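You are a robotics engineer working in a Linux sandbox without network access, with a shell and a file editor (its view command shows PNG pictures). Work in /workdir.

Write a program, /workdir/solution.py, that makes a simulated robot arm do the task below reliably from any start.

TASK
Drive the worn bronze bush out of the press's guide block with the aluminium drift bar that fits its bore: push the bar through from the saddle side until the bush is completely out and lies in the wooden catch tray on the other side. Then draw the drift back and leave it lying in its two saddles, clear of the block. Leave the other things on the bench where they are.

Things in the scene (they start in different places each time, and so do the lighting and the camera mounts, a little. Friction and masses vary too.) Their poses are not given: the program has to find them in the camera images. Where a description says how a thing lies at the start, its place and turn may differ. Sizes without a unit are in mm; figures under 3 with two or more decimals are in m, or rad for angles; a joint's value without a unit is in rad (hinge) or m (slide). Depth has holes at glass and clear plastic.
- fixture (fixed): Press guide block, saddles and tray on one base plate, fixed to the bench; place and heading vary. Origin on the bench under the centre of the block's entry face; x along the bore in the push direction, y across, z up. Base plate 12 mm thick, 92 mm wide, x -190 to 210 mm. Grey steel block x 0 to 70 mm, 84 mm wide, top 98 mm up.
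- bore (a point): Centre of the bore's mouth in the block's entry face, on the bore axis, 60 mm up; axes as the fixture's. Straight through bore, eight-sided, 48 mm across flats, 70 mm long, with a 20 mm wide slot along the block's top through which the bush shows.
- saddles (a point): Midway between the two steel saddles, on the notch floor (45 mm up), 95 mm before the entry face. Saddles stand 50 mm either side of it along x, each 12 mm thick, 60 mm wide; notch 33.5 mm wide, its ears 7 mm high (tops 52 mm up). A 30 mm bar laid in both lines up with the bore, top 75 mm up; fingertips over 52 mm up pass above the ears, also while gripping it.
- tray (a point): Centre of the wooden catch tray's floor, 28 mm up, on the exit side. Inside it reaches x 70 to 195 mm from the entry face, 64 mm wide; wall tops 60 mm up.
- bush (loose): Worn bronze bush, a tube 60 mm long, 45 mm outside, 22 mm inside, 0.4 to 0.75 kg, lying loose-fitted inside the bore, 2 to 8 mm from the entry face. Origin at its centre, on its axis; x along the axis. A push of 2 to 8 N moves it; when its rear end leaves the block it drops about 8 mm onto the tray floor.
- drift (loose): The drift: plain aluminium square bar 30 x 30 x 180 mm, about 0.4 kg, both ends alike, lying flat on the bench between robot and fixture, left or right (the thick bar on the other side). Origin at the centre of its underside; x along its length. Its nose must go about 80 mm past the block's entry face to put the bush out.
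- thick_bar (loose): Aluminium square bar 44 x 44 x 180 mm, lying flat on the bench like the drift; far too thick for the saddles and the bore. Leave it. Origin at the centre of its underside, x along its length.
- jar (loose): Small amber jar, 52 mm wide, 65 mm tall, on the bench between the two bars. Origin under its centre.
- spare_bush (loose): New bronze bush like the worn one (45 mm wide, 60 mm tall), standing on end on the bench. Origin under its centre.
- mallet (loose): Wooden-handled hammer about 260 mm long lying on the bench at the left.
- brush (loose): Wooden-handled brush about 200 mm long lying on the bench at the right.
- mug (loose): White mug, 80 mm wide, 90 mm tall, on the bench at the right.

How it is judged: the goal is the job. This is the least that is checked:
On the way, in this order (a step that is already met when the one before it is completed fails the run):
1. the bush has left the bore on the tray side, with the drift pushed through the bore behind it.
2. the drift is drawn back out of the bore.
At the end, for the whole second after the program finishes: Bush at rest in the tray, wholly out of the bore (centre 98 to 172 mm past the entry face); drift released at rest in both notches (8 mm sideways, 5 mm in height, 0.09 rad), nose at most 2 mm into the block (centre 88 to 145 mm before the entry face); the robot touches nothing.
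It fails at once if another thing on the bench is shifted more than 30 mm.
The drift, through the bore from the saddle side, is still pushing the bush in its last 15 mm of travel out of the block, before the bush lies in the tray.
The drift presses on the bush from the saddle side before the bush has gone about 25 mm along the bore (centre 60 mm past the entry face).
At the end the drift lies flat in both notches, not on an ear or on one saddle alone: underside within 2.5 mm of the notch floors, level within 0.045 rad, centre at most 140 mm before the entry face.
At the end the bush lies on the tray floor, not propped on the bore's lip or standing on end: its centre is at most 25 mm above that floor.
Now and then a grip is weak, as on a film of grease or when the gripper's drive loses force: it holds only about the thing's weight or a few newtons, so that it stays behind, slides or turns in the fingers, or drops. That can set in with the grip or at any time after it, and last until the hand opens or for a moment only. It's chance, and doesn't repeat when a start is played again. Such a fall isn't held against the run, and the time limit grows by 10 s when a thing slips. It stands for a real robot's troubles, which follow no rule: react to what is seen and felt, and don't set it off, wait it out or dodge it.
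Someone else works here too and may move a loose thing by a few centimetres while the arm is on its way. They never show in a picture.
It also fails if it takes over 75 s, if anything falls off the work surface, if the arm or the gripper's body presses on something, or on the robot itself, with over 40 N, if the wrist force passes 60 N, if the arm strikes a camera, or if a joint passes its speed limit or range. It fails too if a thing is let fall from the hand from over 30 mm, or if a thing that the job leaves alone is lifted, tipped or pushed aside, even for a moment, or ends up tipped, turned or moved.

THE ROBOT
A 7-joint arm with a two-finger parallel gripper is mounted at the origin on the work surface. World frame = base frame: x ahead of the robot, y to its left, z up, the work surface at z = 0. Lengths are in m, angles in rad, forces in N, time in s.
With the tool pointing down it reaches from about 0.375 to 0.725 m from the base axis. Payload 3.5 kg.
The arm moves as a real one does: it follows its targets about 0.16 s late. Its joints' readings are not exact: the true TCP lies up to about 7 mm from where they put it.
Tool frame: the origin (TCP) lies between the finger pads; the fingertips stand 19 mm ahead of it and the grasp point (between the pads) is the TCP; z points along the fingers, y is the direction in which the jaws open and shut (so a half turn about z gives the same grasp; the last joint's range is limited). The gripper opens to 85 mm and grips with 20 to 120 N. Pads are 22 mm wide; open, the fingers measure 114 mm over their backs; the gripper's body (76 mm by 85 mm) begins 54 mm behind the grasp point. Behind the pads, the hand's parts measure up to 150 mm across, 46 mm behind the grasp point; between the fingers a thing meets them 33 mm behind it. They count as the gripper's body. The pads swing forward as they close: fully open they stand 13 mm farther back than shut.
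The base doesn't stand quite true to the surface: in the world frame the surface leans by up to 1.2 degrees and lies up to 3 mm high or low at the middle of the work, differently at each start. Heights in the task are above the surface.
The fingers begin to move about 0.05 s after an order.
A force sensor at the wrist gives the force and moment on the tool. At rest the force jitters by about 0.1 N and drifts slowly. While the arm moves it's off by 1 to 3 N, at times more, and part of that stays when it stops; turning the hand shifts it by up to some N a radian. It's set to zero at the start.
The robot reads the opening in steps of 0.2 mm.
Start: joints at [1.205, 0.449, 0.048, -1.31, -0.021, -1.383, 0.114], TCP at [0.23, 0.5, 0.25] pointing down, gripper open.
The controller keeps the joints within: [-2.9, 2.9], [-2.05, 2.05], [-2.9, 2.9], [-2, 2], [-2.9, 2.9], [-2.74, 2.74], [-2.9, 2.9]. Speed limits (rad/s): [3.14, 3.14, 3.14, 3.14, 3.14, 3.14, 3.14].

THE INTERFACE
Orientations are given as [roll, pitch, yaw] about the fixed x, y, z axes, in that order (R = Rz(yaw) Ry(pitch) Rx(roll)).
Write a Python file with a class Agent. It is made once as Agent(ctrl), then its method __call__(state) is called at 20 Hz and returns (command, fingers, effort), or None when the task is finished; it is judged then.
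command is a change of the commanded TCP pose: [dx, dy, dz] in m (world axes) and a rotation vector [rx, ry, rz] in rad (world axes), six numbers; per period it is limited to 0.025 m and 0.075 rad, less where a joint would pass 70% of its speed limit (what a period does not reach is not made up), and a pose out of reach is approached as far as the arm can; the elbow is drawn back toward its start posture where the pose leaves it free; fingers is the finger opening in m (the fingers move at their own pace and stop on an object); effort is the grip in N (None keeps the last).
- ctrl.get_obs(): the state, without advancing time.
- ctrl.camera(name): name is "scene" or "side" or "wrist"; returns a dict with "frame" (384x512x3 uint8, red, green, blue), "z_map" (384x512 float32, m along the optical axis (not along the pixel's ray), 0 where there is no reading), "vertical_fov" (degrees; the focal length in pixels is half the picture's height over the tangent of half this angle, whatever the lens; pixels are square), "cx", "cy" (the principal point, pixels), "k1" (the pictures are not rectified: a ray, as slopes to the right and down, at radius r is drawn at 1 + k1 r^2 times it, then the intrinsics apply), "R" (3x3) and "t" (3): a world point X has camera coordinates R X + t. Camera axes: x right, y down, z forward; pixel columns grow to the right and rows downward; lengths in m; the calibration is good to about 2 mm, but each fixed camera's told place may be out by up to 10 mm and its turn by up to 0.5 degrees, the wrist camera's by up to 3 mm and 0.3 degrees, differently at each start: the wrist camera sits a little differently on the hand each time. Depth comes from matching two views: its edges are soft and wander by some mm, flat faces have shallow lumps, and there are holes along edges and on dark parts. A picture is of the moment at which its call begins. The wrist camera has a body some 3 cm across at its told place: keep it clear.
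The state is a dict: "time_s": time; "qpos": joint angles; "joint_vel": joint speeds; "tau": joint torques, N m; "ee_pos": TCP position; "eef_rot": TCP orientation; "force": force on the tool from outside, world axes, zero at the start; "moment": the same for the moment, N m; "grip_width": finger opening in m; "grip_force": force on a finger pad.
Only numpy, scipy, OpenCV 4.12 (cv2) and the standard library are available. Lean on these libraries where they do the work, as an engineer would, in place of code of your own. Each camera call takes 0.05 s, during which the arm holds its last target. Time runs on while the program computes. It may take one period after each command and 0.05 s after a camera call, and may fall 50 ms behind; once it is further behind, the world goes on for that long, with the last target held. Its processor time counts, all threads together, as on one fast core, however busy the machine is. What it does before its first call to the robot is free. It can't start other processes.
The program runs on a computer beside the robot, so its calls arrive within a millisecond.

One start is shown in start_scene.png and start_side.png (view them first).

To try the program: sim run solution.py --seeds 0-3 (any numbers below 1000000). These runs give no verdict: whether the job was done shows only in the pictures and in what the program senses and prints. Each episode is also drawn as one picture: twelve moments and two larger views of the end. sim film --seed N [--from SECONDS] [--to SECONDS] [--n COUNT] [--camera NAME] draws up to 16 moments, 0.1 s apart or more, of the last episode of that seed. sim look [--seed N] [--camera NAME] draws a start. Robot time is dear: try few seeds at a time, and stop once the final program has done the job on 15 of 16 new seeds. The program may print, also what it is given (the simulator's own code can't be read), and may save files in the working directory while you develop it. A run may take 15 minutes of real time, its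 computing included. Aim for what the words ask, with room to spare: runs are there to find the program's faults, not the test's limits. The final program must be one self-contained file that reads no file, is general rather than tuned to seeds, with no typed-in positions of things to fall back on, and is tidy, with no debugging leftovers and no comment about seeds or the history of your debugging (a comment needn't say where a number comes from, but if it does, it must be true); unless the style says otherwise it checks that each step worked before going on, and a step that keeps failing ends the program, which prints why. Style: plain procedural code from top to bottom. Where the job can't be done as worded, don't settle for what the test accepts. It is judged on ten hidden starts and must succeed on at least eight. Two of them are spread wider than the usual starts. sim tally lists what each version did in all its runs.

View /workdir/start_scene.png

View /workdir/start_side.png

```bash
cd /workdir; ls -la; sim --help; sim run --help; sim look --help; sim film --help; nproc; python3 -V
```

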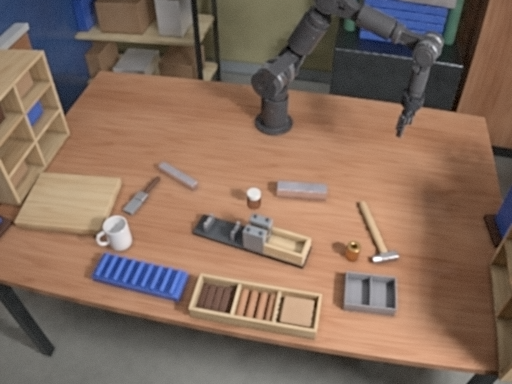

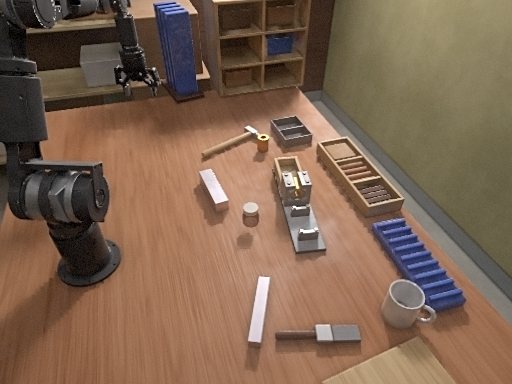

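```text
total 576
drwxr-xr-x  3 agent agent   4096 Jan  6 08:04 .
drwxr-xr-x 23 root  root    4096 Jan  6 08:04 ..
drwxr-xr-x  2 agent agent   4096 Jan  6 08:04 pics
-rw-r--r--  1 agent agent 276609 Jan  1  1970 start_scene.png
-rw-r--r--  1 agent agent 295972 Jan  1  1970 start_side.png
usage: sim [-h] {run,look,film,tally} ...

positional arguments:
  {run,look,film,tally}

options:
  -h, --help            show this help message and exit
usage: sim run [-h] [--seeds SEEDS] [--film] program

positional arguments:
  program

options:
  -h, --help     show this help message and exit
  --seeds SEEDS
  --film
usage: sim look [-h] [--seed SEED] [--camera CAMERA]

options:
  -h, --help       show this help message and exit
  --seed SEED
  --camera CAMERA
usage: sim film [-h] [--seed SEED] [--from START] [--to STOP] [--n N]
                [--camera CAMERA]

options:
  -h, --help       show this help message and exit
  --seed SEED
  --from START
  --to STOP
  --n N
  --camera CAMERA
4
Python 3.13.15
```

```bash
cd /workdir; for s in 1 2 3 4 5 6; do sim look --seed $s; done; sim look --seed 1 --camera wrist; ls pics; sim tally; python3 -c "import cv2,scipy,matplotlib"
```

```text
picture: /workdir/pics/look_1.png
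picture: /workdir/pics/look_2.png
picture: /workdir/pics/look_3.png
picture: /workdir/pics/look_4.png
picture: /workdir/pics/look_5.png
picture: /workdir/pics/look_6.png
picture: /workdir/pics/look_7.png
look_1.png
look_2.png
look_3.png
look_4.png
look_5.png
look_6.png
look_7.png
no runs yet
Traceback (most recent call last):
  File "<string>", line 1, in <module>
    import cv2,scipy,matplotlib
ModuleNotFoundError: No module named 'matplotlib'
```

```bash
cd /workdir; python3 -c "
import cv2,numpy as np
ims=[cv2.imread(f'pics/look_{i}.png') for i in range(1,8)]
print([i.shape for i in ims])
cv2.imwrite('m.png',np.vstack([np.hstack(ims[:3]),np.hstack(ims[3:6])]))"
```

View /workdir/m.png

View /workdir/pics/look_7.png

```text
[(384, 512, 3), (384, 512, 3), (384, 512, 3), (384, 512, 3), (384, 512, 3), (384, 512, 3), (384, 512, 3)]
```

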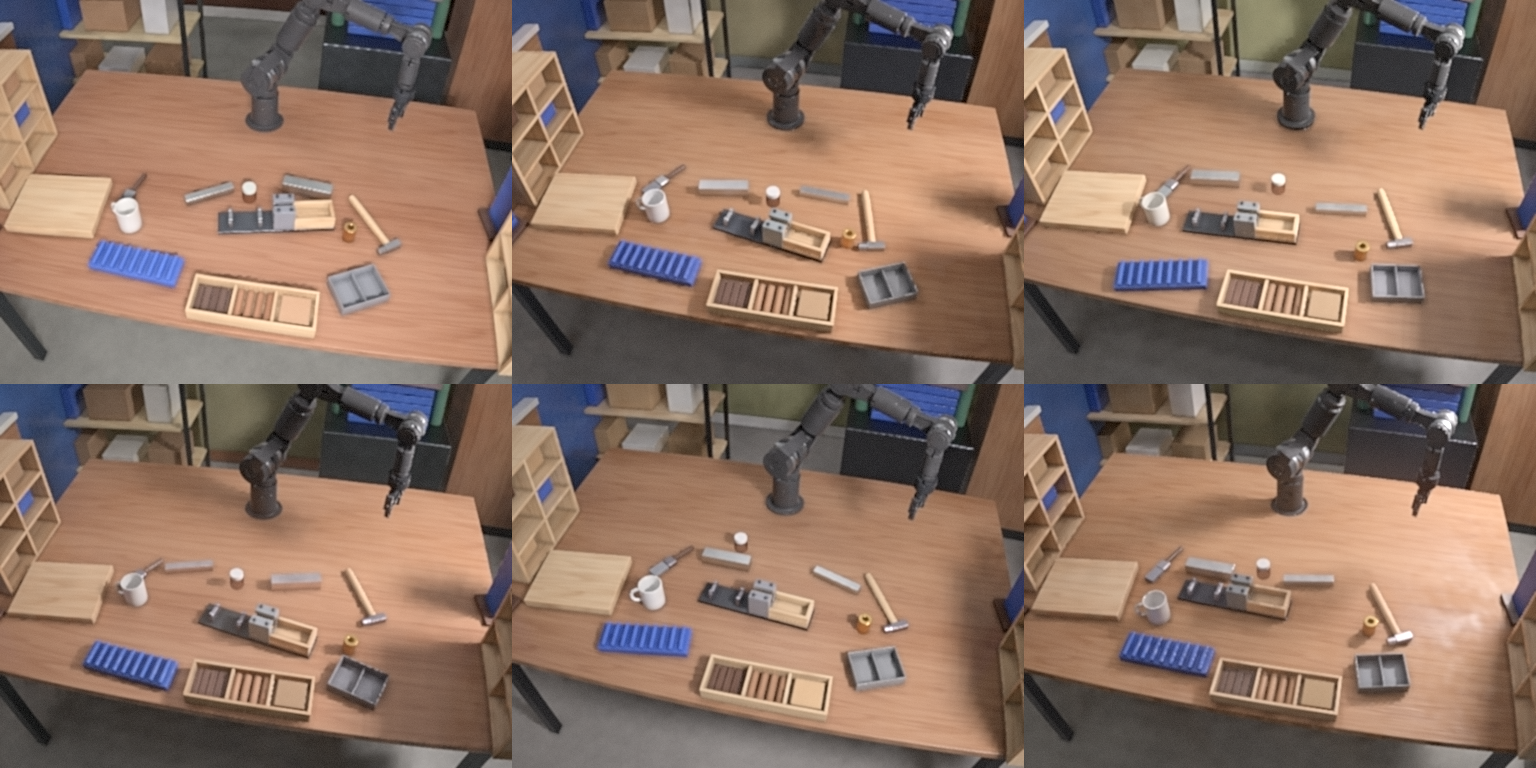

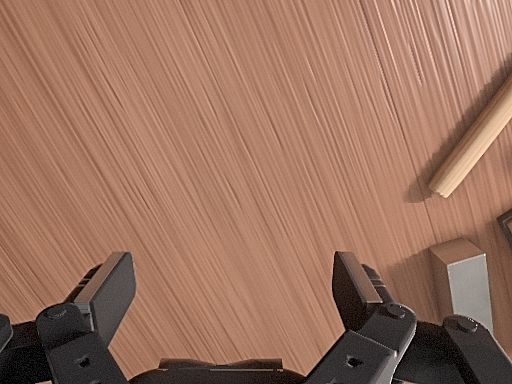

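```bash
cd /workdir; mkdir -p d; cat > p0.py <<'E'
import numpy as np, pickle, time, os
class Agent:
    def __init__(s,ctrl): s.c=ctrl
    def __call__(s,st):
        d={n:s.c.camera(n) for n in ('scene','side','wrist')}; d['st']=st
        n=len([f for f in os.listdir('/workdir/d') if f.startswith('s_')])
        pickle.dump(d,open(f'/workdir/d/s_{time.time_ns()}.pkl','wb'))
        print(st)
        for n in ('scene','side','wrist'): print({k:v for k,v in d[n].items() if k not in('frame','z_map')})
        return None
E
time sim run p0.py --seeds 0-3; ls d
```

```text
seed 0: ran (1.45 s)
  peaks (forces smoothed over 0.04 s; joint_speed as a share of its limit): {'wrist_N': 0.01, 'joint_speed': 0.0}
  printed:
    {'time_s': 0.0, 'qpos': array([ 1.2073682 ,  0.44893367,  0.0505278 , -1.30996868, -0.02115987,
           -1.38327689,  0.11435869]), 'joint_vel': array([-1.03010228e-03, -6.51528417e-04, -7.88733230e-04,  4.28295386e-04,
            6.29298675e-04,  3.69409649e-04,  2.54414203e-05]), 'tau': array([-1.20075588e-01, -4.08711666e+01, -2.13500518e+00,  1.76053475e+01,
           -1.55747222e+00, -8.15046135e-01,  1.91833231e-02]), 'ee_pos': array([0.22810967, 0.50063502, 0.25012408]), 'eef_rot': array([-3.14047180e+00,  1.70985695e-04,  1.14247544e+00]), 'force': array([0., 0., 0.]), 'moment': array([-0.00301524, -0.00195037, -0.0045354 ]), 'grip_force': 0.0, 'grip_width': 0.08534}
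    {'vertical_fov': 43.14121382015831, 'cx': 256.3059395667642, 'cy': 194.8077928647557, 'k1': -0.20270397623270153, 'R': array([[-0.19117489,  0.98134242,  0.020475  ],
           [ 0.72780645,  0.15571827, -0.66786944],
           [-0.65859694, -0.11277803, -0.74399676]]), 't': array([ 0.04553978, -0.31223586,  2.08913254])}
    {'vertical_fov': 55.28937120047213, 'cx': 255.763641486256, 'cy': 195.51556279462443, 'k1': 0.03252371878303495, 'R': array([[ 0.95680128, -0.29074016, -0.00120822],
           [-0.19676209, -0.6444568 , -0.73889114],
           [ 0.21404669,  0.70720972, -0.67382374]]), 't': array([-0.47019841,  0.16381485,  1.0566534 ])}
    {'vertical_fov': 58.58490250210673, 'cx': 251.91795259775648, 'cy': 186.6685463961494, 'k1': -0.0492222118041175, 'R': array([[ 0.90924023, -0.41627063, -0.00098313],
           [-0.39673077, -0.86727053,  0.3007433 ],
           [-0.12604325, -0.27305787, -0.95370462]]), 't': array([-0.00477244,  0.48682154,  0.54609027])}
seed 1: ran (1.45 s)
  peaks (forces smoothed over 0.04 s; joint_speed as a share of its limit): {'wrist_N': 0.3, 'joint_speed': 0.0}
  printed:
    {'time_s': 0.0, 'qpos': array([ 1.20753041,  0.45130566,  0.0504353 , -1.3123667 , -0.01763734,
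           -1.38356653,  0.11450096]), 'joint_vel': array([ 0.00016393, -0.00022865,  0.00136096,  0.00027329,  0.000375  ,
            0.00055834,  0.00079332]), 'tau': array([-8.26426821e-01, -3.26033335e+01, -2.15098455e+00,  1.40077339e+01,
           -1.23004031e+00,  1.06380621e-02,  1.86995755e-02]), 'ee_pos': array([0.22674103, 0.50001626, 0.24776549]), 'eef_rot': array([-3.13752891,  0.00560304,  1.14180902]), 'force': array([0., 0., 0.]), 'moment': array([ 0.00447558, -0.01023991,  0.00302958]), 'grip_force': 0.0, 'grip_width': 0.08534}
    {'vertical_fov': 43.14121382015831, 'cx': 256.3059395667642, 'cy': 194.8077928647557, 'k1': -0.20270397623270153, 'R': array([[-0.16951286,  0.98547362,  0.01035026],
           [ 0.71573005,  0.13031994, -0.6861102 ],
           [-0.67749235, -0.10889651, -0.727424  ]]), 't': array([ 0.03205319, -0.3250766 ,  2.06515762])}
    {'vertical_fov': 55.28937120047213, 'cx': 255.763641486256, 'cy': 195.51556279462443, 'k1': 0.03252371878303495, 'R': array([[ 0.94832462, -0.31510488, -0.03727357],
           [-0.24490694, -0.65220001, -0.71739511],
           [ 0.20174488,  0.689452  , -0.6956687 ]]), 't': array([-0.46126692,  0.18974513,  1.06264944])}
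    {'vertical_fov': 58.58490250210673, 'cx': 251.91795259775648, 'cy': 186.6685463961494, 'k1': -0.0492222118041175, 'R': array([[ 0.90895997, -0.41686475, -0.00394456],
           [-0.39578026, -0.865881  ,  0.30595437],
           [-0.13095711, -0.27653909, -0.95203801]]), 't': array([-0.00265447,  0.48424283,  0.54593559])}
seed 2: ran (1.45 s)
  peaks (forces smoothed over 0.04 s; joint_speed as a share of its limit): {'wrist_N': 0.02, 'joint_speed': 0.0}
  printed:
    {'time_s': 0.0, 'qpos': array([ 1.20387951,  0.45133086,  0.05050964, -1.31237517, -0.01757589,
           -1.38318998,  0.11439907]), 'joint_vel': array([ 0.00054752,  0.0001518 ,  0.0003738 , -0.00023816,  0.00047706,
           -0.00036168, -0.00011525]), 'tau': array([-1.28621726e-01, -3.33225921e+01, -2.13588723e+00,  1.39358276e+01,
           -1.24993538e+00, -8.36027576e-01,  9.67935116e-04]), 'ee_pos': array([0.22855027, 0.49931485, 0.24774132]), 'eef_rot': array([-3.13739568,  0.00527117,  1.13831428]), 'force': array([0., 0., 0.]), 'moment': array([ 0.00112716,  0.00588046, -0.00320272]), 'grip_force': 0.0, 'grip_width': 0.08534}
    {'vertical_fov': 43.14121382015831, 'cx': 256.3059395667642, 'cy': 194.8077928647557, 'k1': -0.20270397623270153, 'R': array([[-0.18621697,  0.98250779,  0.00129414],
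           [ 0.73216725,  0.13964745, -0.66665561],
           [-0.65517505, -0.12319506, -0.74536476]]), 't': array([ 0.05964105, -0.33824564,  2.0848959 ])}
    {'vertical_fov': 55.28937120047213, 'cx': 255.763641486256, 'cy': 195.51556279462443, 'k1': 0.03252371878303495, 'R': array([[ 0.95013606, -0.31165476,  0.01062025],
           [-0.20894175, -0.66153955, -0.72021439],
           [ 0.23148395,  0.68208264, -0.69367027]]), 't': array([-0.48350836,  0.17085418,  1.0602693 ])}
    {'vertical_fov': 58.58490250210673, 'cx': 251.91795259775648, 'cy': 186.6685463961494, 'k1': -0.0492222118041175, 'R': array([[ 0.90745773, -0.42012371, -0.00406646],
           [-0.39888579, -0.86454326,  0.30570423],
           [-0.13194923, -0.27579162, -0.95211784]]), 't': array([-0.00264589,  0.48444298,  0.54581349])}
seed 3: ran (1.45 s)
  peaks (forces smoothed over 0.04 s; joint_speed as a share of its limit): {'wrist_N': 0.03, 'joint_speed': 0.0}
  printed:
    {'time_s': 0.0, 'qpos': array([ 1.20338886,  0.44894949,  0.05050237, -1.31237775, -0.01760215,
           -1.38322139,  0.11476406]), 'joint_vel': array([-2.81482645e-04,  1.63719335e-04, -4.19994925e-04,  1.55737364e-04,
            1.13410712e-07, -1.39255183e-03,  3.75949464e-04]), 'tau': array([ 6.00613755e-01, -4.09208089e+01, -1.90980904e+00,  1.39380586e+01,
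           -1.17003263e+00, -8.12787407e-01,  2.21073144e-02]), 'ee_pos': array([0.228802  , 0.49918728, 0.24904731]), 'eef_rot': array([-3.13727336e+00,  2.92710126e-03,  1.13745779e+00]), 'force': array([0., 0., 0.]), 'moment': array([-0.00297869, -0.00414092, -0.00633218]), 'grip_force': 0.0, 'grip_width': 0.08534}
    {'vertical_fov': 43.14121382015831, 'cx': 256.3059395667642, 'cy': 194.8077928647557, 'k1': -0.20270397623270153, 'R': array([[-0.18792476,  0.98216994, -0.00514733],
           [ 0.74345427,  0.13882117, -0.65422048],
           [-0.64184113, -0.12677103, -0.75628637]]), 't': array([ 0.07089626, -0.34585535,  2.07680965])}
    {'vertical_fov': 55.28937120047213, 'cx': 255.763641486256, 'cy': 195.51556279462443, 'k1': 0.03252371878303495, 'R': array([[ 0.95100361, -0.30791856,  0.02789802],
           [-0.19060093, -0.65492313, -0.73126396],
           [ 0.24344081,  0.69011727, -0.68152383]]), 't': array([-0.46073326,  0.15929621,  1.02688363])}
    {'vertical_fov': 58.58490250210673, 'cx': 251.91795259775648, 'cy': 186.6685463961494, 'k1': -0.0492222118041175, 'R': array([[ 0.90712085, -0.42084977, -0.00415209],
           [-0.39986953, -0.86489254,  0.30342256],
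           [-0.13128642, -0.27358064, -0.95284705]]), 't': array([-0.00245923,  0.48500847,  0.54599735])}
4 run
s_1799222746435827359.pkl
s_1799222746507552072.pkl
s_1799222746643225871.pkl
s_1799222748181249543.pkl

real	0m11.951s
user	0m0.058s
sys	0m0.028s
```

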